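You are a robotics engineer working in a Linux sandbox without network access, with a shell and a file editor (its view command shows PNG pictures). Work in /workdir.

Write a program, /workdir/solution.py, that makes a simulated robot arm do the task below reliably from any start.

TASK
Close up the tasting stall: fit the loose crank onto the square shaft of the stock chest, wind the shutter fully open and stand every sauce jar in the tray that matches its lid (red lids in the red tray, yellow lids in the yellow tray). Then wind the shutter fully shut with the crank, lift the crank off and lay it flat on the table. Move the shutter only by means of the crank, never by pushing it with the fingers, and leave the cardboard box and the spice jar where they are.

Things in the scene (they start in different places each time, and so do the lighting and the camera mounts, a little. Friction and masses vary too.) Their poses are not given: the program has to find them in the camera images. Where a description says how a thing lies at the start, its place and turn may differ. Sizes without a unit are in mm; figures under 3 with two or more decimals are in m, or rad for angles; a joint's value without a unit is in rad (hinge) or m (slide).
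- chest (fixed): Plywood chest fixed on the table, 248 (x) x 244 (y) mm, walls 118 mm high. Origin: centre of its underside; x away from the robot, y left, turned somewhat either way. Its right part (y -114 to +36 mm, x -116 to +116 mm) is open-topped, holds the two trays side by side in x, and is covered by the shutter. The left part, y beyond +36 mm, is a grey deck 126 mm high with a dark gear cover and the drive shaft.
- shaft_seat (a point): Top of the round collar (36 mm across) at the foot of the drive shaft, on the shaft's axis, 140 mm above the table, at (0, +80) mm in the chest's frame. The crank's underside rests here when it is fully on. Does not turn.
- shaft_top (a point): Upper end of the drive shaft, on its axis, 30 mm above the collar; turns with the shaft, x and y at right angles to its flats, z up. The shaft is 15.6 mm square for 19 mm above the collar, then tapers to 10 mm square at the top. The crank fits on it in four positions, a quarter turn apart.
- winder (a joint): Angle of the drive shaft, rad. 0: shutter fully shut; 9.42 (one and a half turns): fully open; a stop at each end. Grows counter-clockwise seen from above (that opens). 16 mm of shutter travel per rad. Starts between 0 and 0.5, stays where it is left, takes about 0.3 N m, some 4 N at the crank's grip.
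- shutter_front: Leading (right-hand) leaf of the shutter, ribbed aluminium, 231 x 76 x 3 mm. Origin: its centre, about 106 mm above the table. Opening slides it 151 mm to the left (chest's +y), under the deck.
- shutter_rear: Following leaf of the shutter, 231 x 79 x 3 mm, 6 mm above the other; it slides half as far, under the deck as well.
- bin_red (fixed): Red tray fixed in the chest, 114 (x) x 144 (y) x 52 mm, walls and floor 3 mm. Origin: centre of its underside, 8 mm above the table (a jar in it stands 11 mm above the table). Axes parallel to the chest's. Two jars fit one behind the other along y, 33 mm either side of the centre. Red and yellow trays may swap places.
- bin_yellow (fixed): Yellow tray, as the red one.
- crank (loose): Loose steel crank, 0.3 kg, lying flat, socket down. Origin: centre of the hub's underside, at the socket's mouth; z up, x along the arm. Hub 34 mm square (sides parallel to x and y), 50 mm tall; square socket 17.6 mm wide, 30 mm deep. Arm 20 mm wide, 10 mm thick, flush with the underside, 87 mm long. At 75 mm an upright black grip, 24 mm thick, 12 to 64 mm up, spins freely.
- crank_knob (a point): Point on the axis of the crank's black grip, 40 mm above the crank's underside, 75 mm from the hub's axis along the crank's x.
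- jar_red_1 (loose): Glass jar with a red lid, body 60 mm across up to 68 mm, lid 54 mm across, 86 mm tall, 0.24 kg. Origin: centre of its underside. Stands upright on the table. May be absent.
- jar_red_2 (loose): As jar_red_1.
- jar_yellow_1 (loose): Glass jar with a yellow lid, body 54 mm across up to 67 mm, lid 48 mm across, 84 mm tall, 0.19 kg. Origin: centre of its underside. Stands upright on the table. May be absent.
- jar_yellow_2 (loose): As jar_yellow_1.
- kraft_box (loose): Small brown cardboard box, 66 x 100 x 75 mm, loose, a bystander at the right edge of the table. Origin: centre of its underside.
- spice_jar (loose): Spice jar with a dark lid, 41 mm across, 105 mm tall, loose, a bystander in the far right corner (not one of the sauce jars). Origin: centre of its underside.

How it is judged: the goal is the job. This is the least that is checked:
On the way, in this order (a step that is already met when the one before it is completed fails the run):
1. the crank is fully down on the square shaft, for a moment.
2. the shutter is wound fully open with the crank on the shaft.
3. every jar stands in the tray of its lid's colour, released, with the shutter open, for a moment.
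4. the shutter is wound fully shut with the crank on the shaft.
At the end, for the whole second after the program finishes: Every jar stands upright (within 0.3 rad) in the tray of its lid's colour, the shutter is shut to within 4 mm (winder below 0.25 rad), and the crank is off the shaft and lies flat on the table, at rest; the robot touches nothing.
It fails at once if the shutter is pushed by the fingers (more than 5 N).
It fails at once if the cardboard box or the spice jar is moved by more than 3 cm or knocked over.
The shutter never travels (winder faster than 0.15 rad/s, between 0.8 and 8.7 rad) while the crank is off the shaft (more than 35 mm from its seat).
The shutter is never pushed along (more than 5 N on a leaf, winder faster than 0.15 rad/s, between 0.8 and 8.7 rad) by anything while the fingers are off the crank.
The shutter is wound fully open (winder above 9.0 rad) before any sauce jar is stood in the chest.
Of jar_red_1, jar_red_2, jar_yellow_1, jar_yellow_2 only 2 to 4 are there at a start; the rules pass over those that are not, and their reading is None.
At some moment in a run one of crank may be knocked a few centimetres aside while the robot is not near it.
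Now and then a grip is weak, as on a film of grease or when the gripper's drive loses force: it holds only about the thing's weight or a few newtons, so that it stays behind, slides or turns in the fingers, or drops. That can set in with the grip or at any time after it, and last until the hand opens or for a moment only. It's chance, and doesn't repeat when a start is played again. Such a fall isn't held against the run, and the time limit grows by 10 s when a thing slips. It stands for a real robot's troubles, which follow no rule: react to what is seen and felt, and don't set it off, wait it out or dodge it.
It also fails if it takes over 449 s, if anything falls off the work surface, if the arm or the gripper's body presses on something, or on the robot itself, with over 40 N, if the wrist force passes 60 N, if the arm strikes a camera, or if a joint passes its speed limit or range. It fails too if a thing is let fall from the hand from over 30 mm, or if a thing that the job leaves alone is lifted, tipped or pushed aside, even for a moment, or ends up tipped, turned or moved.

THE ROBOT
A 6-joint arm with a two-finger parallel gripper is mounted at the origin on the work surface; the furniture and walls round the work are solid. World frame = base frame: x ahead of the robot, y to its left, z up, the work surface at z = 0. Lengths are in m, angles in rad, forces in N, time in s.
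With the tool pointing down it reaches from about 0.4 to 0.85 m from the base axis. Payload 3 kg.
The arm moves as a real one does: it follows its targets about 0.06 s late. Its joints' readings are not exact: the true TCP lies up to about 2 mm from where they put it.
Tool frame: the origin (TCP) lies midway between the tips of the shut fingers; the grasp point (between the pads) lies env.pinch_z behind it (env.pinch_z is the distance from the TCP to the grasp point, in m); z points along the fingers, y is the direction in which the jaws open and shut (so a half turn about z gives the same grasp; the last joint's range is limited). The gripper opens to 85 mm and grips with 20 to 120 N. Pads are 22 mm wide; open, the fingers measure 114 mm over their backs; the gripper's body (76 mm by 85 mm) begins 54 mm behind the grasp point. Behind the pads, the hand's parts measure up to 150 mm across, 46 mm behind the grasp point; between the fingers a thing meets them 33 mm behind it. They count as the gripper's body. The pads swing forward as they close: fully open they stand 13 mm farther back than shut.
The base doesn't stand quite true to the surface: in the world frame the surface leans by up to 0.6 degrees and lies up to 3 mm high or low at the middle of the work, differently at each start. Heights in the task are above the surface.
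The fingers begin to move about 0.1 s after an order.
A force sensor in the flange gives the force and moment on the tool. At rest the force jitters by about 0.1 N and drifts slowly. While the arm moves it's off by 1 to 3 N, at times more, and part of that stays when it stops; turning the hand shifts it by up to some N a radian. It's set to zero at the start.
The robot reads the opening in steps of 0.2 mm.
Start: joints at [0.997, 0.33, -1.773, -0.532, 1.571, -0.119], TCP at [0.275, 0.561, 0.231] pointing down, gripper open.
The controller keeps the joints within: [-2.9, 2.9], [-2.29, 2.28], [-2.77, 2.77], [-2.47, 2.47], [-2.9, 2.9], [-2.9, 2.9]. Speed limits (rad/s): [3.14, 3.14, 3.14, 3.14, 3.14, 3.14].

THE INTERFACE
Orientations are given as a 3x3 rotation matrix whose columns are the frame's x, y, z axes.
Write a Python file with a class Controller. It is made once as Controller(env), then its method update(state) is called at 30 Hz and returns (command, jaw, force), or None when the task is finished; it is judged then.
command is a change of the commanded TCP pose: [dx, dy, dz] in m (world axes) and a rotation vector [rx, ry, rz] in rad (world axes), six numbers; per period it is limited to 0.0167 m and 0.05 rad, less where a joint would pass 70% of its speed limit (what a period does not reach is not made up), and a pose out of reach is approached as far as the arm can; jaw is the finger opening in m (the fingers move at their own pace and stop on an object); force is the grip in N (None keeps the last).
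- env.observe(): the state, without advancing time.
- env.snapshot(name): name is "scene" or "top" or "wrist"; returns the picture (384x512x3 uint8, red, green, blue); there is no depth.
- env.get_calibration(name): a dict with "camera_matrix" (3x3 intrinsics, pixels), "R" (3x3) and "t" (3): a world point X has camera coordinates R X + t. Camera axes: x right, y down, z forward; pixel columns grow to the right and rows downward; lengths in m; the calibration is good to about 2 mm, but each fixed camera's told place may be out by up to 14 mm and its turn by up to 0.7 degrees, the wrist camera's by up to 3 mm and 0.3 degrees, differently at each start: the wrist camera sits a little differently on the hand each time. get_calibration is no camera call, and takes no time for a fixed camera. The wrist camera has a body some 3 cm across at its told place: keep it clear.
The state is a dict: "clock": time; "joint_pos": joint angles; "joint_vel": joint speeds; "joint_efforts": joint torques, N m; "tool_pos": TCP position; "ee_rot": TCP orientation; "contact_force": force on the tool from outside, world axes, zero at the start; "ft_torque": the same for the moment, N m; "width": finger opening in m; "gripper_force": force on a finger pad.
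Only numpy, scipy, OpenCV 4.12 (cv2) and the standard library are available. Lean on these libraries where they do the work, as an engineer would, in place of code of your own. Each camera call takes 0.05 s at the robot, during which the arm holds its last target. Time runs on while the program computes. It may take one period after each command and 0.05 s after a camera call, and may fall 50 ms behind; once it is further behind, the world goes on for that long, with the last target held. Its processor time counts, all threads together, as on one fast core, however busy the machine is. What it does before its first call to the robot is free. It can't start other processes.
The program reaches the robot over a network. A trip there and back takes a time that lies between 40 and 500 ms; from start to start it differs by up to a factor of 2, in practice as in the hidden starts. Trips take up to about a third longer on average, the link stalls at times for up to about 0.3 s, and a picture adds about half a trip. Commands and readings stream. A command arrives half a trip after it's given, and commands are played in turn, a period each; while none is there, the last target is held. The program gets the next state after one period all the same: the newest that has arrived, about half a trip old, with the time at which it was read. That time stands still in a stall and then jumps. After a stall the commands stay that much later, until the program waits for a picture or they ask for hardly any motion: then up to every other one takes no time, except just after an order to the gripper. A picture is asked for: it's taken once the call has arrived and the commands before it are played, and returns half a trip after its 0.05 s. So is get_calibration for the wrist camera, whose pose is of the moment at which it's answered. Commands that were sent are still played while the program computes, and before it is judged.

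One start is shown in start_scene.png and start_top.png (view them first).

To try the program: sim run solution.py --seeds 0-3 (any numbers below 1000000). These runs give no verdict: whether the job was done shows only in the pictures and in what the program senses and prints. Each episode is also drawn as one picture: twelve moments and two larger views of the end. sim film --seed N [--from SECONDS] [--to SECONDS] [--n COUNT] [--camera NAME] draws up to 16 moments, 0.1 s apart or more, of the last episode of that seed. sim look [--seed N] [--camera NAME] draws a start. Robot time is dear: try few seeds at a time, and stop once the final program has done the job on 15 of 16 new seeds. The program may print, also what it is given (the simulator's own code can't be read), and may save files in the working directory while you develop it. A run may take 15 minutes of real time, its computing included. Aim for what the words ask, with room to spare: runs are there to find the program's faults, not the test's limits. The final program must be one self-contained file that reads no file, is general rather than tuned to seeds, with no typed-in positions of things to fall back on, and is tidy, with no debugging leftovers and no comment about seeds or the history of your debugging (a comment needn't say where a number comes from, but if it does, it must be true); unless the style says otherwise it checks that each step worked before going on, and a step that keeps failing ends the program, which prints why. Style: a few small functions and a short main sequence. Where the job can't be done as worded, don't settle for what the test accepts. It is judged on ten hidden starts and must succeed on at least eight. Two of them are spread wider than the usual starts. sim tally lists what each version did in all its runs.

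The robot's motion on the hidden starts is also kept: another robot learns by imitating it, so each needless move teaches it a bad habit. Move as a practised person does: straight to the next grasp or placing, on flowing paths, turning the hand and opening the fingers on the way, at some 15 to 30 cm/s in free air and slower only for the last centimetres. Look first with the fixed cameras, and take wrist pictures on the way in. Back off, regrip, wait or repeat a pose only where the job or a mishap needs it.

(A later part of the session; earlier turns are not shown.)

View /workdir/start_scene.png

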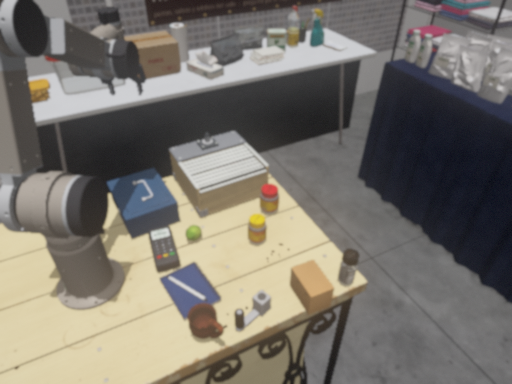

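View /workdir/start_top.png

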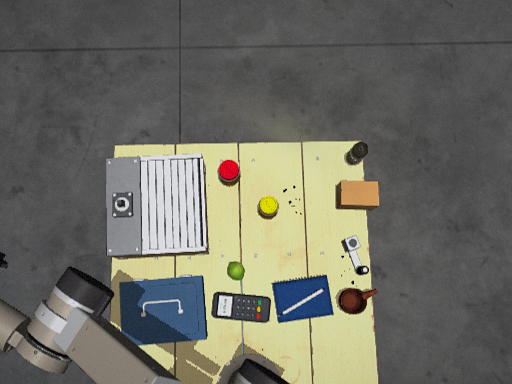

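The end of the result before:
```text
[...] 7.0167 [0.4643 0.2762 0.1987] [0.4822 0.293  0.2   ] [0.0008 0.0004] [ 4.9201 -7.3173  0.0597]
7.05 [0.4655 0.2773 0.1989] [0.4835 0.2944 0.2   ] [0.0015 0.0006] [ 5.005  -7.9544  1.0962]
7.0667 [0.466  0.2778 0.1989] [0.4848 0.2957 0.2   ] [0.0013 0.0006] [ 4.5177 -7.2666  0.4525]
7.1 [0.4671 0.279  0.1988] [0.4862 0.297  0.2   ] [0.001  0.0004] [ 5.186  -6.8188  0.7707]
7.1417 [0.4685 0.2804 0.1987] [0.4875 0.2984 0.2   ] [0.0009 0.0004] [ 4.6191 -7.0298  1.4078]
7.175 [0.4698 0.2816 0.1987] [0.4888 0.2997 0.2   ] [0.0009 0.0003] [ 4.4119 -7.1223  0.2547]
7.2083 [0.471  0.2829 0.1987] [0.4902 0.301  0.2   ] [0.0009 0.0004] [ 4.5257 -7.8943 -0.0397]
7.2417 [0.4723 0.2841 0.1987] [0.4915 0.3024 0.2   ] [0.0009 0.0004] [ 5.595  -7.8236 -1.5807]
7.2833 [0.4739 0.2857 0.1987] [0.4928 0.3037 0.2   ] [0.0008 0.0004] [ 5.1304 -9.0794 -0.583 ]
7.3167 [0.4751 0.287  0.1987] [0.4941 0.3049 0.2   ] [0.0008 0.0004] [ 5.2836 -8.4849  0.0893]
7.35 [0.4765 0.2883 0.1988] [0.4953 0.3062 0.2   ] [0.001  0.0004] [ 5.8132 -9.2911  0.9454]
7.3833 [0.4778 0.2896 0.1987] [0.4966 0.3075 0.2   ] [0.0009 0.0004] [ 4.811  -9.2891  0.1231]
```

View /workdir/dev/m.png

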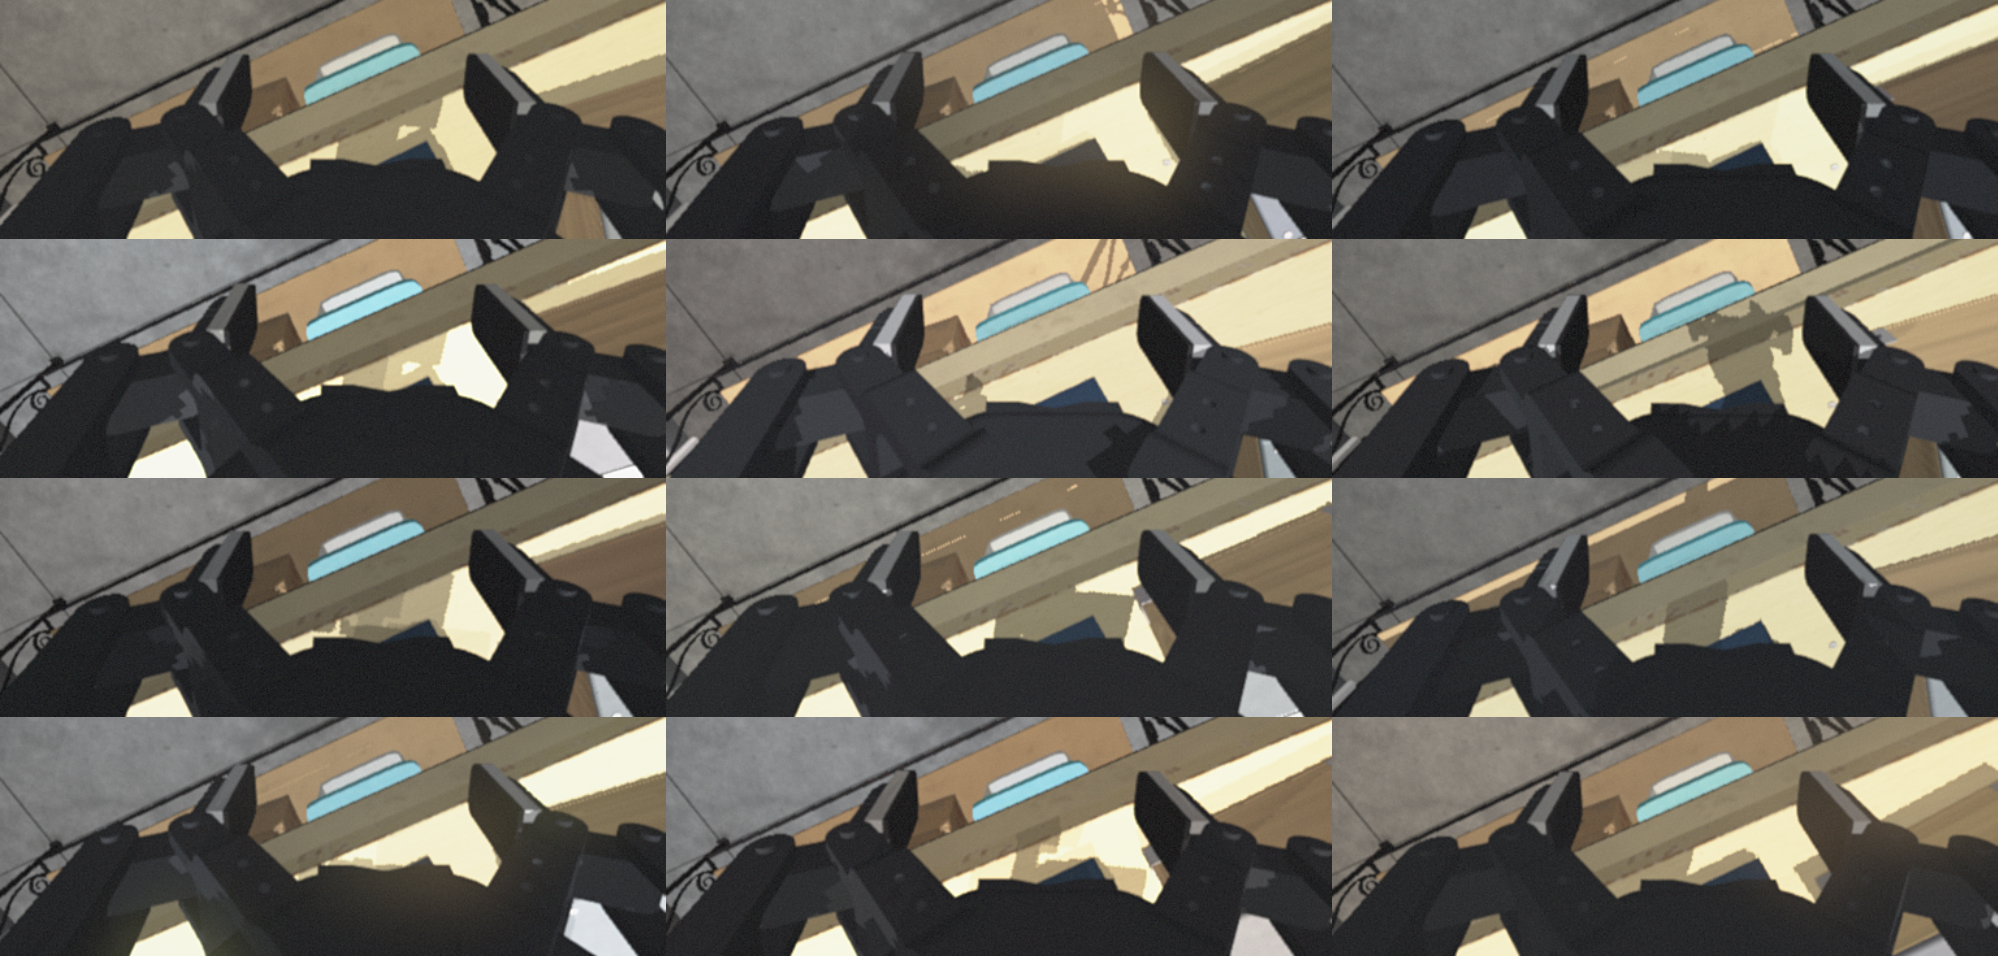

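```bash
cd /workdir; cat > dev/core.py <<'E'
import cv2
import numpy as np
from scipy.optimize import least_squares
from scipy.spatial.transform import Rotation

MM = 1e-3

def wrap(angle):
    return (angle + np.pi) % (2 * np.pi) - np.pi

def turn(yaw, pitch=0.0):
    return Rotation.from_euler("ZY", [yaw, pitch]).as_matrix()

def tool_rotation(yaw):
    return turn(yaw) @ np.diag([1.0, -1.0, -1.0])

def shifted(pose, x=0.0, y=0.0, z=0.0, yaw=0.0):
    """A pose (x, y, z, yaw) moved along its own axes."""
    return pose + np.r_[turn(pose[3]) @ [x, y, z], yaw]

class View:
    """A picture with its camera: a point X has camera coordinates R (X - eye)."""

    def __init__(self, image, K, R, eye):
        self.rgb = image.astype(np.float32)
        self.grey = cv2.cvtColor(self.rgb, cv2.COLOR_RGB2GRAY)
        self.K, self.R, self.eye = K, R, eye

    def project(self, points):
        p = (points - self.eye) @ (self.K @ self.R).T
        return p[:, :2] / p[:, 2:]

    def plan(self, image, centre, half, step):
        """The image as a map of the level plane through a pose: columns along its x, rows along its y."""
        n = round(half / step)
        axes = turn(centre[3])[:, :2] * step
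        H = self.K @ self.R @ np.c_[axes, centre[:3] - axes @ [n, n] - self.eye]
        return cv2.warpPerspective(image, H, (2 * n + 1, 2 * n + 1), flags=cv2.INTER_LINEAR | cv2.WARP_INVERSE_MAP)

def line(a, b, bright, n=8):
    """Edge samples (point, tangent, direction of the brighter side) from a to b, given in mm."""
    a, b = np.array(a, float), np.array(b, float)
    return np.array([[p * MM, (b - a) / np.linalg.norm(b - a), bright] for p in np.linspace(a, b, n)])

def circle(centre, radius, bright_inside, n=16):
    out = [np.array([np.cos(a), np.sin(a), 0]) for a in np.arange(n) * 2 * np.pi / n]
    return np.array([[(centre + radius * r) * MM, [-r[1], r[0], 0], -r if bright_inside else r] for r in out])

def fit_edges(view, image, edges, place, guess, reaches=(5, 3, 2), contrast=2.5):
    """Fit a model's edges to an image; place(q) gives the model's rotation and origin.

    Returns the fitted q and the share of the visible edge samples that the image confirms.
    """
    def pixels(q, points):
        R, origin = place(q)
        return view.project(points @ R.T + origin)

    q, points = np.array(guess, float), edges[:, 0]
    for reach in reaches:
        at = pixels(q, points)
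        normal = (pixels(q, points + MM * edges[:, 1]) - at)[:, ::-1] * [1, -1]
        side = np.sign(np.sum(normal * (pixels(q, points + MM * edges[:, 2]) - at), axis=1))
        normal *= (side / np.linalg.norm(normal, axis=1))[:, None]
        steps = np.arange(-reach - 1, reach + 1.01, 0.125)
        probes = (at[:, None] + steps[:, None] * normal[:, None]).astype(np.float32)
        profile = cv2.blur(cv2.remap(image, probes, None, cv2.INTER_CUBIC, borderMode=cv2.BORDER_REPLICATE), (7, 1))
        slope = (profile[:, 16:] - profile[:, :-16]) / 2
        offset = steps[8:-8][slope.argmax(axis=1)]
        visible = np.all((at > 3) & (at < np.array(image.shape[::-1]) - 4), axis=1)
        found = visible & (slope.max(axis=1) > contrast) & (abs(offset) < reach)
        if found.sum() < 3 * len(q):
            return q, 0.0

        def misfit(dq):
            return np.sum((pixels(q + dq, points[found]) - at[found]) * normal[found], axis=1) - offset[found]

        fit = least_squares(misfit, np.zeros(len(q)), loss="cauchy", f_scale=reach / 6, x_scale="jac", ftol=1e-3, max_nfev=12)
        q = q + fit.x
    return q, np.sum(abs(fit.fun) < 0.8) / visible.sum()

def upright(q):
    return turn(q[3]), q[:3]

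def tips_back(opening):
    """How far the fingertips stand behind the TCP at an opening: the pads swing on 57.5 mm links."""
    return 0.0572 - np.sqrt(0.0575 ** 2 - (opening / 2 - 0.0057) ** 2)

def pad_edges(opening):
    y, z = opening / 2 / MM, -tips_back(opening) / MM
    return np.concatenate([edge for s in (-1, 1) for edge in (
        line((-9, s * y, z), (9, s * y, z), (0, -s, 0), 12),
        line((-11, s * y, z - 3), (-11, s * y, z - 18), (0, -s, 0), 12),
        line((11, s * (y + 1), z), (11, s * (y + 4), z), (0, 0, 1), 4))])
E
cat > dev/a3.py <<'E'
import pickle,glob,sys
sys.path.insert(0,'dev')
from core import *
np.set_printoptions(precision=4,suppress=True,linewidth=150)
D=[pickle.load(open(f,'rb')) for f in sorted(glob.glob('dev/starts/*'))]
k=D[0]['wrist'][1];st=D[0]['st'];E=st['ee_rot'];K=k['camera_matrix'];Rc=k['R']@E;eye=E.T@(-k['R'].T@k['t']-st['tool_pos'])
l,p=pickle.load(open('dev/p1.pkl','rb'));w=[x for x in p if x[0]=='wrist']
out=[];qs=[]
for im,wd in [(d['wrist'][0],d['st']['width']) for d in D]+[(x[1],x[3]['width']) for x in w]:
    v=View(im,K,Rc,eye);e=pad_edges(wd)
    q,s=fit_edges(v,30*np.log(v.grey+10),e,lambda q:(np.eye(3),q),[0,0,0],(10,5))
    q,s=fit_edges(v,v.grey,e,lambda q:(np.eye(3),q),q,(3,2));print(q*1e3,s,wd);qs.append(q)
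    o=cv2.resize(im[220:320,150:430,::-1],None,fx=3.5,fy=3.5,interpolation=cv2.INTER_CUBIC)
    for u in v.project(e[:,0]+q): cv2.circle(o,tuple(((u-[150,220]+.5)*3.5).astype(int)),1,(0,0,255),-1)
    out.append(o)
print(np.mean(qs[:12],0)*1e3)
o=[]
for x in w[:3]:
    st=x[3];v=View(x[1],K,Rc@st['ee_rot'].T,st['tool_pos']+st['ee_rot']@(eye-qs[14]))
    e=np.concatenate([circle((0,0,0),18,True,24)]+[circle((a*25,b*19,-2),3.7,True,8) for a in(-1,1) for b in(-1,1)])
    q,s=fit_edges(v,v.grey,e,upright,[.503,.272,.14,-.14],(6,4,3,2));print(q,s)
    o.append(v.plan(v.rgb,shifted(q,z=-.014),.14,.0002857)[280:680,:980,::-1])
cv2.imwrite('dev/m.png',np.hstack([np.vstack([out[i] for i in (1,4,14,16)]),np.vstack(o+[np.zeros((200,980,3))])]))
E
python3 dev/a3.py
```

View /workdir/dev/m.png

```text
[0. 0. 0.] 0.03571428571428571 0.085484
[0. 0. 0.] 0.017857142857142856 0.085484
[ 0.1412  1.0343 -2.4691] 0.8392857142857143 0.085484
[2.3805 0.8085 0.9698] 0.8392857142857143 0.085484
[-2.3413  0.9343  0.4403] 0.8571428571428571 0.085484
[-2.1936  0.454  -0.1154] 0.8392857142857143 0.085484
[ 0.1739 -0.6764 -0.9061] 0.8392857142857143 0.085484
[ 0.1311  0.213  -1.5158] 0.8392857142857143 0.085484
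[-1.5527  1.0996 -1.0365] 0.8392857142857143 0.085484
[0.6824 0.169  2.1615] 0.8214285714285714 0.085484
[-0.7643 -0.9429 -1.0893] 0.8571428571428571 0.085484
[0. 0. 0.] 0.017857142857142856 0.085484
[-1.4201  1.0673 -1.2483] 0.75 0.084968
[-1.465   1.0729 -1.2147] 0.8392857142857143 0.084968
[-1.3979  1.1256 -1.2873] 0.8392857142857143 0.084968
[-1.3631  1.06   -0.9807] 0.7857142857142857 0.060028000000000005
[-1.4129  1.0658 -1.2772] 0.8035714285714286 0.060028000000000005
[-0.2786  0.2578 -0.2967]
[ 0.506   0.2723  0.1418 -0.1453] 1.0
[ 0.5022  0.2732  0.1377 -0.1434] 1.0
[ 0.5062  0.2721  0.1405 -0.1459] 1.0
[ WARN:0@1.071] global loadsave.cpp:1063 imwrite_ Unsupported depth image for selected encoder is fallbacked to CV_8U.
```

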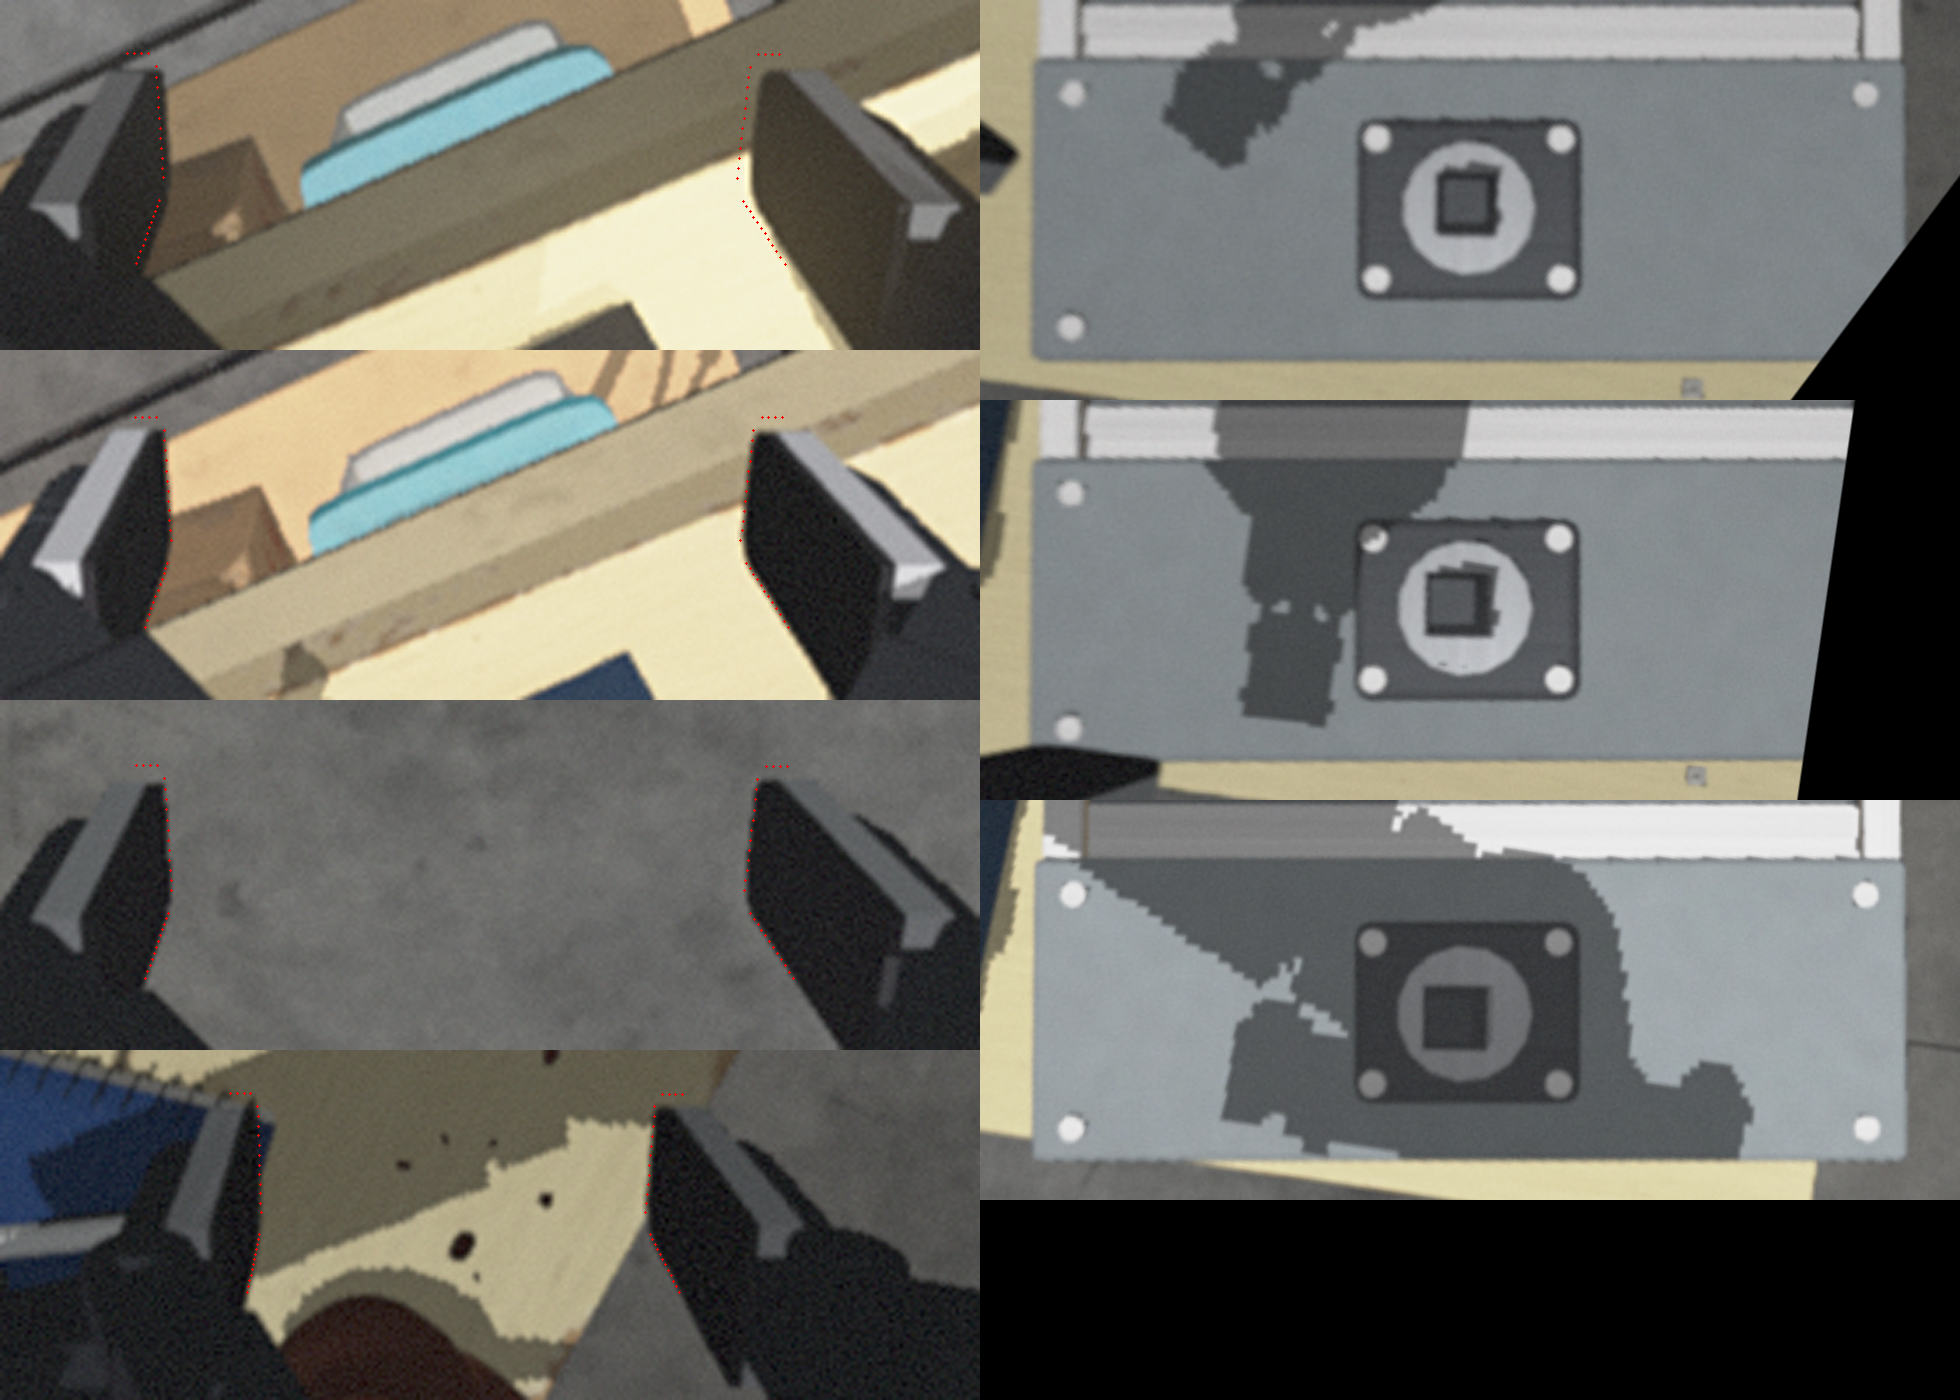

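```bash
cd /workdir; sed -i 's/x_scale="jac", ftol=1e-3, max_nfev=12/x_scale=0.01, ftol=1e-4, max_nfev=15/; s/loss="cauchy"/loss="soft_l1" if reach > 4 else "cauchy"/' dev/core.py
cat > dev/vis.py <<'E'

def match(image, template, mask):
    """Normalised correlation under a mask, damped where the image is flat."""
    weight = (mask / mask.sum()).astype(np.float32)
    template = template - np.sum(template * weight)
    kernel = (template * weight / np.sqrt(np.sum(template ** 2 * weight))).astype(np.float32)
    variance = cv2.filter2D(image ** 2, -1, weight) - cv2.filter2D(image, -1, weight) ** 2
    return cv2.filter2D(image, -1, kernel) / np.sqrt(np.maximum(variance, 0) + 0.005)

def grid(half, step):
    """x and y, in mm, of the cells of a square template."""
    n = round(half * MM / step)
    return np.meshgrid(*[np.arange(-n, n + 1) * step / MM] * 2)

def peaks(score, centre, step, least, count=8):
    """The best local maxima of a score over a plan, as (score, pose)."""
    rows, cols = np.nonzero((score == cv2.dilate(score, np.ones((9, 9)))) & (score > least))
    n = len(score) // 2
    best = np.argsort(-score[rows, cols])[:count]
    return [(score[r, c], shifted(centre, (c - n) * step, (r - n) * step)) for r, c in zip(rows[best], cols[best])]

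def find_seat(view, centre, half, step, yaws, size):
    """Rough pose of the shaft's seat, from a template of the chest's top reaching size mm round it."""
    x, y = grid(size, step)
    template = np.where(y < -44, 1.0, 0.55)
    template[(abs(x) < 30) & (abs(y) < 24)] = 0
    template[(np.hypot(x, y) < 18) | (np.hypot(abs(x) - 25, abs(y) - 19) < 3.7)] = 1
    template[np.hypot(x, y) < 9] = 0
    found = []
    for yaw in yaws:
        turned = shifted(centre, yaw=yaw)
        found += peaks(match(view.plan(view.log, turned, half, step), template, y < 42), turned, step, 0.35, 1)
    return max(found, key=lambda f: f[0]) if found else None

def find_crank(view, centre, half, step):
    """Likely poses of a crank lying flat at the height of centre, best first, as (score, pose)."""
    r = np.hypot(*grid(16, step))
    hubs = match(view.plan(view.log, shifted(centre, z=0.050), half, step), np.clip(r - 9.5, 0, 2), r < 16)
    knobs = match(view.plan(view.log, shifted(centre, z=0.065), half, step), np.clip(7 - r, 0, 2), r < 11)
    found = []
    for hub_score, hub in peaks(hubs, centre, step, 0.4):
        for knob_score, knob in peaks(knobs, centre, step, 0.4, 20):
            dx, dy = (knob - hub)[:2]
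            if abs(np.hypot(dx, dy) - 0.075) < 0.006:
                found.append(((hub_score + knob_score) / 2, np.r_[hub[:3], np.arctan2(dy, dx)]))
    return sorted(found, key=lambda f: -f[0])

HUES = {"red": (-15, 7), "yellow": (38, 66)}
LID = {"red": (0.027, 0.086), "yellow": (0.024, 0.084)}
def coloured(view, colour):
    hue, saturation, value = cv2.split(view.hsv)
    low, high = HUES[colour]
    return (((hue - low) % 360 < high - low) & (saturation > 0.55) & (value > 50)).astype(np.float32)

def find_jars(view, colour, centre, half, step):
    radius, height = LID[colour]
    r = np.hypot(*grid(radius / MM + 6, step)) * MM
    kernel = (r < radius) / np.sum(r < radius)
    ring = (r > radius + .001) & (r < radius + .006)
    score = cv2.filter2D(view.plan(coloured(view, colour), shifted(centre, z=height), half, step), -1, kernel - .3 * ring / ring.sum())
    return peaks(score, centre, step, 0.2)
E
python3 - <<'E'
s=open('/workdir/dev/core.py').read()
s=s.replace("        self.K, self.R","        self.log = np.log(self.grey + 20)\n        self.hsv = cv2.cvtColor(self.rgb, cv2.COLOR_RGB2HSV)\n        self.K, self.R")
open('/workdir/dev/core.py','w').write(s+open('/workdir/dev/vis.py').read())
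E
python3 dev/a3.py
for s in $(seq 12 51); do sim look --seed $s --camera top >/dev/null; done
cat > dev/a4.py <<'E'
import pickle,glob,sys,time
sys.path.insert(0,'dev')
from core import *
np.set_printoptions(precision=3,suppress=True,linewidth=250)
D=[pickle.load(open(f,'rb'))['top'] for f in sorted(glob.glob('dev/starts/*'))]
D+=[(cv2.imread(f'pics/look_{i}.png')[...,::-1],D[0][1]) for i in range(11,51)]
o=[]
for im,c in D:
    v=View(im,c['camera_matrix'],c['R'],-c['R'].T@c['t']);t=time.process_time()
    s=find_seat(v,np.array([.5,0,.135,0]),.5,.005,np.arange(-.7,.71,.07),120);t1=time.process_time()
    cr=find_crank(v,np.array([.5,0,0,0]),.42,.002);t2=time.process_time()
    J=[(k,*j) for k in HUES for j in find_jars(v,k,np.array([.5,0,0,0]),.42,.003)]
    print('%.2f'%s[0],s[1],np.array([x[0] for x in cr]),cr[0][1],[(k[0],round(float(a),2),*v.hsv[tuple(v.project(b[None,:3]+[0,0,.085])[0][::-1].astype(int))].astype(float).round(2).tolist()) for k,a,b in J])
    m=im[...,::-1].copy()
    for a,b in ((s[1],shifted(s[1],.1)),(shifted(cr[0][1],z=.05),shifted(cr[0][1],.075,z=.05))):
        u=v.project(np.array([a[:3],b[:3]])).astype(int);cv2.line(m,tuple(u[0]),tuple(u[1]),(255,0,255))
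    o.append(m[115:325,95:395])
print(t1-t,t2-t1)
cv2.imwrite('dev/m.png',np.vstack([np.hstack(o[i:i+6]) for i in range(4,52,6)]))
E
python3 dev/a4.py
```

View /workdir/dev/m.png

```text
[-1.6135 -1.7599  1.363 ] 0.8392857142857143 0.085484
[-0.285   1.2441 -0.8923] 0.8214285714285714 0.085484
[ 0.131   1.0375 -2.4822] 0.8214285714285714 0.085484
[2.3556 0.8072 0.9695] 0.8571428571428571 0.085484
[-2.3344  0.9343  0.4245] 0.8392857142857143 0.085484
[-2.1802  0.4504 -0.1456] 0.8392857142857143 0.085484
[ 0.199  -0.6824 -0.9014] 0.8571428571428571 0.085484
[ 0.1377  0.209  -1.5476] 0.8392857142857143 0.085484
[-1.5556  1.104  -1.0675] 0.8571428571428571 0.085484
[0.6838 0.1644 2.1805] 0.8214285714285714 0.085484
[-0.7475 -0.9455 -1.1057] 0.8392857142857143 0.085484
[-1.0737 -1.9181 -0.5445] 0.8392857142857143 0.085484
[-1.4215  1.0668 -1.2299] 0.75 0.084968
[-1.4547  1.071  -1.1976] 0.8392857142857143 0.084968
[-1.407   1.1157 -1.2914] 0.8392857142857143 0.084968
[-1.353   1.0388 -1.116 ] 0.7678571428571429 0.060028000000000005
[-1.4308  1.0768 -1.2631] 0.8035714285714286 0.060028000000000005
[-0.5236  0.0538 -0.3124]
[ 0.5061  0.2723  0.1417 -0.1455] 1.0
[ 0.5022  0.2732  0.1377 -0.1439] 1.0
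[ 0.5062  0.2721  0.1405 -0.146 ] 1.0
0.77 [0.43  0.38  0.135 0.   ] [0.827 0.676] [ 0.46  -0.132  0.     0.187] [('r', 0.94, 357.17, 0.85, 224.0), ('y', 0.97, 51.87, 1.0, 251.0), ('y', 0.95, 52.14, 1.0, 252.0)]
0.70 [0.519 0.297 0.135 0.07 ] [0.899] [ 0.48  -0.172  0.     1.41 ] [('r', 0.94, 351.17, 0.97, 239.0), ('r', 0.93, 352.04, 0.99, 228.0), ('y', 0.96, 59.24, 1.0, 236.0), ('y', 0.95, 60.26, 1.0, 235.0)]
0.74 [0.515 0.37  0.135 0.   ] [0.882 0.644] [ 0.412 -0.18   0.     0.859] [('r', 0.93, 0.74, 0.74, 219.0), ('r', 0.93, 359.25, 0.75, 212.0), ('y', 0.95, 59.09, 1.0, 197.0), ('y', 0.94, 60.29, 1.0, 207.0)]
0.71 [ 0.486  0.377  0.135 -0.07 ] [0.867 0.667 0.648] [ 0.452 -0.064  0.    -0.747] [('r', 0.94, 351.72, 1.0, 232.0), ('r', 0.93, 349.3, 1.0, 231.0)]
0.79 [0.42  0.37  0.135 0.   ] [0.863 0.691 0.644 0.643 0.601] [ 0.392 -0.164  0.    -1.326] [('r', 0.92, 351.43, 1.0, 224.0), ('y', 0.96, 49.29, 1.0, 241.0)]
0.73 [ 0.029 -0.189  0.135  0.56 ] [0.885 0.678 0.671 0.608] [ 0.378 -0.232  0.     0.522] [('r', 0.93, 351.76, 1.0, 233.0), ('y', 0.97, 52.86, 1.0, 252.0), ('y', 0.95, 52.11, 1.0, 251.0)]
0.74 [0.713 0.663 0.135 0.49 ] [0.886 0.636 0.61  0.558] [ 0.46  -0.154  0.     2.188] [('r', 0.95, 354.0, 1.0, 160.0), ('r', 0.95, 354.13, 0.93, 197.0), ('y', 0.96, 53.52, 1.0, 176.0)]
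0.68 [0.444 0.367 0.135 0.07 ] [0.869 0.621 0.556] [ 0.488 -0.112  0.     2.655] [('r', 0.96, 350.75, 1.0, 214.0), ('y', 0.96, 48.25, 1.0, 240.0)]
0.74 [0.44  0.375 0.135 0.   ] [0.866 0.659 0.57 ] [ 0.404 -0.204  0.     0.476] [('r', 0.96, 353.11, 0.92, 228.0), ('r', 0.95, 353.36, 0.95, 229.0), ('y', 0.95, 50.6, 1.0, 249.0), ('y', 0.94, 52.35, 1.0, 251.0)]
0.77 [0.47  0.375 0.135 0.   ] [0.857 0.717 0.701 0.63 ] [ 0.322 -0.292  0.     0.842] [('r', 0.94, 353.33, 0.97, 195.0), ('y', 0.95, 61.01, 1.0, 237.0), ('y', 0.95, 60.26, 1.0, 233.0)]
0.72 [0.455 0.37  0.135 0.   ] [0.877] [ 0.402 -0.16   0.    -0.573] [('r', 0.94, 351.73, 1.0, 225.0), ('r', 0.94, 354.73, 0.94, 218.0), ('y', 0.96, 56.88, 1.0, 231.0), ('y', 0.96, 60.25, 1.0, 236.0)]
0.76 [0.415 0.39  0.135 0.   ] [0.842 0.67  0.64 ] [ 0.402 -0.118  0.     0.108] [('r', 0.92, 353.36, 1.0, 226.0), ('r', 0.91, 353.68, 1.0, 228.0)]
0.86 [ 0.495  0.361  0.135 -0.07 ] [0.862] [ 0.44  -0.094  0.    -1.875] [('r', 0.95, 352.44, 1.0, 238.0), ('r', 0.95, 352.99, 1.0, 231.0), ('y', 0.21, 24.0, 0.13, 112.0)]
0.76 [0.45  0.355 0.135 0.   ] [0.906 0.614 0.599] [ 0.464 -0.19   0.     1.884] [('r', 0.96, 358.55, 0.77, 214.0), ('r', 0.95, 359.66, 0.78, 222.0), ('y', 0.98, 53.07, 1.0, 251.0), ('y', 0.95, 53.25, 1.0, 249.0)]
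0.70 [0.493 0.245 0.135 0.07 ] [0.883 0.607 0.577] [ 0.412 -0.21   0.    -2.561] [('r', 0.96, 350.53, 1.0, 229.0), ('r', 0.95, 352.56, 1.0, 234.0), ('y', 0.97, 52.62, 1.0, 252.0), ('y', 0.96, 52.38, 1.0, 252.0)]
0.72 [0.395 0.36  0.135 0.   ] [0.886 0.64  0.592] [ 0.458 -0.222  0.     2.678] [('r', 0.93, 0.68, 0.75, 234.0), ('y', 0.97, 60.26, 1.0, 234.0)]
0.73 [ 0.285  0.659  0.135 -0.49 ] [0.885 0.654 0.647 0.558] [ 0.42  -0.222  0.     2.897] [('r', 0.93, 351.32, 1.0, 235.0), ('r', 0.92, 351.39, 1.0, 230.0), ('y', 0.96, 59.19, 1.0, 223.0), ('y', 0.96, 59.49, 1.0, 235.0)]
0.71 [0.49  0.36  0.135 0.   ] [0.869 0.621] [ 0.412 -0.194  0.    -2.282] [('r', 0.94, 0.66, 0.83, 219.0), ('r', 0.92, 0.0, 0.82, 216.0), ('y', 0.97, 52.2, 1.0, 223.0)]
0.72 [ 0.285  0.659  0.135 -0.49 ] [0.859 0.621] [ 0.416 -0.236  0.     0.747] [('r', 0.94, 351.58, 0.98, 226.0), ('r', 0.92, 354.71, 1.0, 227.0), ('y', 0.97, 50.84, 1.0, 249.0), ('y', 0.97, 49.84, 1.0, 248.0)]
0.72 [ 0.486  0.259  0.135 -0.14 ] [0.833 0.703 0.655 0.576] [ 0.434 -0.194  0.    -0.192] [('r', 0.93, 354.84, 1.0, 221.0), ('r', 0.92, 358.12, 0.83, 231.0), ('y', 0.96, 51.21, 1.0, 239.0)]
0.69 [ 0.511  0.295  0.135 -0.07 ] [0.882 0.64 ] [ 0.454 -0.198  0.     2.152] [('r', 0.95, 352.12, 0.99, 201.0), ('r', 0.95, 358.79, 0.79, 189.0), ('y', 0.96, 47.18, 1.0, 234.0), ('y', 0.96, 46.55, 1.0, 232.0)]
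0.70 [ 0.487  0.264  0.135 -0.14 ] [0.843 0.688 0.609] [ 0.39  -0.166  0.    -1.598] [('r', 0.92, 352.29, 0.96, 227.0), ('r', 0.91, 358.34, 0.79, 229.0), ('y', 0.95, 56.44, 1.0, 236.0), ('y', 0.93, 55.17, 1.0, 236.0)]
0.74 [0.45  0.35  0.135 0.   ] [0.907 0.644 0.614] [ 0.316 -0.252  0.     1.352] [('r', 0.94, 349.96, 0.99, 241.0), ('y', 0.96, 60.25, 1.0, 239.0)]
0.81 [ 0.466  0.378  0.135 -0.07 ] [0.862 0.715 0.653 0.62 ] [ 0.434 -0.134  0.    -0.33 ] [('r', 0.95, 354.17, 1.0, 216.0), ('y', 0.97, 48.44, 1.0, 244.0)]
0.72 [ 0.287  0.663  0.135 -0.49 ] [0.875 0.571] [ 0.412 -0.13   0.    -1.224] [('r', 0.96, 353.74, 0.89, 205.0), ('y', 0.96, 60.0, 1.0, 219.0)]
0.70 [ 0.421  0.376  0.135 -0.07 ] [0.868 0.628] [ 0.356 -0.21   0.     0.536] [('r', 0.95, 0.0, 0.76, 224.0), ('r', 0.94, 0.0, 0.76, 238.0), ('y', 0.94, 53.78, 1.0, 251.0)]
0.71 [0.48  0.279 0.135 0.07 ] [0.9   0.691 0.613 0.612 0.61 ] [ 0.4   -0.222  0.    -1.732] [('r', 0.93, 0.0, 0.78, 220.0), ('y', 0.95, 54.0, 1.0, 240.0)]
0.70 [ 0.287  0.663  0.135 -0.49 ] [0.867] [ 0.4   -0.27   0.     1.326] [('y', 0.96, 53.71, 1.0, 229.0), ('y', 0.95, 51.32, 1.0, 228.0)]
0.72 [ 0.517  0.301  0.135 -0.14 ] [0.88  0.675] [ 0.41  -0.082  0.    -1.466] [('r', 0.94, 352.33, 0.94, 241.0), ('y', 0.96, 57.25, 1.0, 240.0)]
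0.73 [ 0.502  0.267  0.135 -0.14 ] [0.886 0.709] [ 0.484 -0.148  0.    -2.546] [('r', 0.96, 351.94, 0.97, 223.0), ('r', 0.95, 354.62, 1.0, 234.0)]
0.72 [0.495 0.21  0.135 0.   ] [0.825] [ 0.38  -0.3    0.    -2.845] [('r', 0.95, 357.21, 0.81, 212.0), ('y', 0.96, 49.05, 1.0, 241.0)]
0.73 [ 0.476  0.378  0.135 -0.07 ] [0.88 0.57] [ 0.404 -0.252  0.    -1.884] [('r', 0.95, 350.77, 0.98, 238.0), ('r', 0.93, 351.35, 0.95, 240.0), ('y', 0.94, 59.75, 1.0, 236.0), ('y', 0.94, 59.5, 1.0, 238.0)]
0.76 [ 0.527  0.384  0.135 -0.07 ] [0.885 0.584] [ 0.358 -0.304  0.     2.678] [('r', 0.95, 349.67, 1.0, 215.0), ('r', 0.95, 352.73, 0.94, 211.0), ('y', 0.96, 56.79, 1.0, 187.0), ('y', 0.94, 60.84, 1.0, 215.0)]
0.80 [0.4   0.345 0.135 0.   ] [0.854] [ 0.332 -0.318  0.     2.619] [('r', 0.96, 351.95, 0.97, 239.0), ('r', 0.96, 351.21, 0.98, 237.0), ('y', 0.97, 58.47, 1.0, 235.0), ('y', 0.97, 58.24, 1.0, 238.0)]
0.72 [0.499 0.371 0.135 0.07 ] [0.915 0.65 ] [ 0.406 -0.302  0.     2.282] [('r', 0.91, 4.92, 0.8, 229.0), ('y', 0.97, 57.42, 1.0, 233.0), ('y', 0.97, 57.66, 1.0, 231.0)]
0.77 [0.43  0.37  0.135 0.   ] [0.869 0.628] [ 0.33  -0.306  0.     0.691] [('r', 0.91, 4.16, 0.76, 228.0), ('r', 0.89, 3.39, 0.78, 227.0), ('y', 0.97, 53.67, 1.0, 237.0), ('y', 0.96, 54.2, 1.0, 238.0)]
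0.72 [ 0.287  0.663  0.135 -0.49 ] [0.867 0.694 0.645 0.635 0.603 0.567] [ 0.394 -0.222  0.     0.161] [('r', 0.91, 2.9, 0.8, 233.0), ('y', 0.96, 57.86, 1.0, 224.0), ('y', 0.94, 58.7, 1.0, 230.0)]
0.76 [ 0.435  0.355  0.135 -0.07 ] [0.877 0.613 0.577] [ 0.41  -0.122  0.    -2.107] [('r', 0.95, 353.63, 1.0, 226.0), ('y', 0.97, 56.55, 1.0, 226.0), ('y', 0.96, 57.59, 1.0, 224.0)]
0.74 [0.455 0.37  0.135 0.   ] [0.928 0.604] [ 0.446 -0.132  0.     3.142] [('r', 0.94, 0.34, 0.78, 222.0), ('r', 0.93, 358.98, 0.78, 227.0), ('y', 0.97, 56.23, 1.0, 223.0), ('y', 0.96, 56.5, 1.0, 223.0)]
0.73 [ 0.285  0.659  0.135 -0.49 ] [0.906 0.755] [ 0.376 -0.278  0.    -1.942] [('r', 0.96, 352.63, 1.0, 236.0), ('r', 0.95, 351.29, 1.0, 241.0), ('y', 0.96, 58.25, 1.0, 240.0), ('y', 0.94, 57.49, 1.0, 239.0)]
0.68 [ 0.285  0.659  0.135 -0.49 ] [0.869 0.643 0.642] [ 0.364 -0.148  0.    -0.239] [('r', 0.95, 359.35, 0.8, 230.0), ('y', 0.95, 55.06, 1.0, 243.0)]
0.70 [ 0.285  0.659  0.135 -0.49 ] [0.902 0.712] [ 0.296 -0.272  0.    -0.559] [('r', 0.92, 0.0, 0.77, 226.0), ('r', 0.88, 4.62, 0.62, 210.0), ('y', 0.96, 45.47, 1.0, 223.0), ('y', 0.95, 46.23, 1.0, 231.0)]
0.82 [ 0.516  0.361  0.135 -0.14 ] [0.873 0.695 0.618] [ 0.35  -0.266  0.     1.257] [('r', 0.93, 359.66, 0.78, 228.0), ('r', 0.91, 359.29, 0.75, 228.0), ('y', 0.95, 60.52, 1.0, 229.0), ('y', 0.95, 60.52, 1.0, 229.0)]
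0.84 [0.47  0.36  0.135 0.   ] [0.878 0.682] [ 0.45  -0.164  0.    -0.671] [('r', 0.95, 354.2, 1.0, 207.0), ('y', 0.97, 57.72, 1.0, 237.0), ('y', 0.95, 51.73, 1.0, 225.0)]
0.71 [ 0.285  0.659  0.135 -0.49 ] [0.845 0.717 0.656 0.647] [ 0.39  -0.176  0.    -0.767] [('r', 0.95, 351.56, 0.99, 194.0), ('r', 0.94, 352.22, 1.0, 216.0), ('y', 0.94, 52.65, 1.0, 245.0)]
0.73 [0.472 0.259 0.135 0.07 ] [0.847 0.645 0.639] [ 0.426 -0.202  0.     2.188] [('r', 0.95, 355.0, 0.94, 218.0), ('r', 0.95, 351.19, 1.0, 219.0), ('y', 0.96, 47.22, 1.0, 230.0)]
0.72 [ 0.287  0.663  0.135 -0.49 ] [0.87  0.656 0.6  ] [ 0.392 -0.27   0.     1.597] [('r', 0.9, 5.7, 0.75, 211.0), ('y', 0.97, 59.2, 1.0, 224.0)]
0.71 [ 0.285  0.659  0.135 -0.49 ] [0.885 0.684 0.575] [ 0.51  -0.13   0.    -2.319] [('r', 0.96, 352.86, 1.0, 211.0), ('r', 0.94, 351.93, 1.0, 223.0), ('y', 0.96, 50.61, 1.0, 230.0), ('y', 0.94, 49.77, 1.0, 217.0)]
0.80 [0.42  0.355 0.135 0.   ] [0.884 0.665] [ 0.43  -0.126  0.    -2.166] [('r', 0.94, 353.53, 0.99, 234.0), ('r', 0.94, 351.82, 1.0, 242.0), ('y', 0.96, 55.02, 1.0, 241.0), ('y', 0.95, 55.79, 1.0, 242.0)]
0.73 [0.52  0.225 0.135 0.   ] [0.901 0.731 0.612 0.576] [ 0.454 -0.126  0.    -1.901] [('r', 0.95, 0.77, 0.78, 199.0), ('y', 0.96, 52.47, 1.0, 223.0)]
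0.74 [ 0.44   0.355  0.135 -0.07 ] [0.867 0.641] [ 0.31  -0.282  0.     0.   ] [('r', 0.93, 351.98, 1.0, 232.0), ('y', 0.95, 51.6, 1.0, 250.0)]
0.68 [ 0.287  0.663  0.135 -0.49 ] [0.906 0.604 0.579] [ 0.448 -0.166  0.     1.65 ] [('r', 0.96, 351.01, 0.98, 232.0), ('r', 0.95, 350.75, 0.97, 233.0), ('y', 0.97, 59.74, 1.0, 230.0), ('y', 0.94, 57.83, 1.0, 221.0)]
0.13065975900000026 0.04762448500000005
[ WARN:0@1.218] global loadsave.cpp:1063 imwrite_ Unsupported depth image for selected encoder is fallbacked to CV_8U.
```

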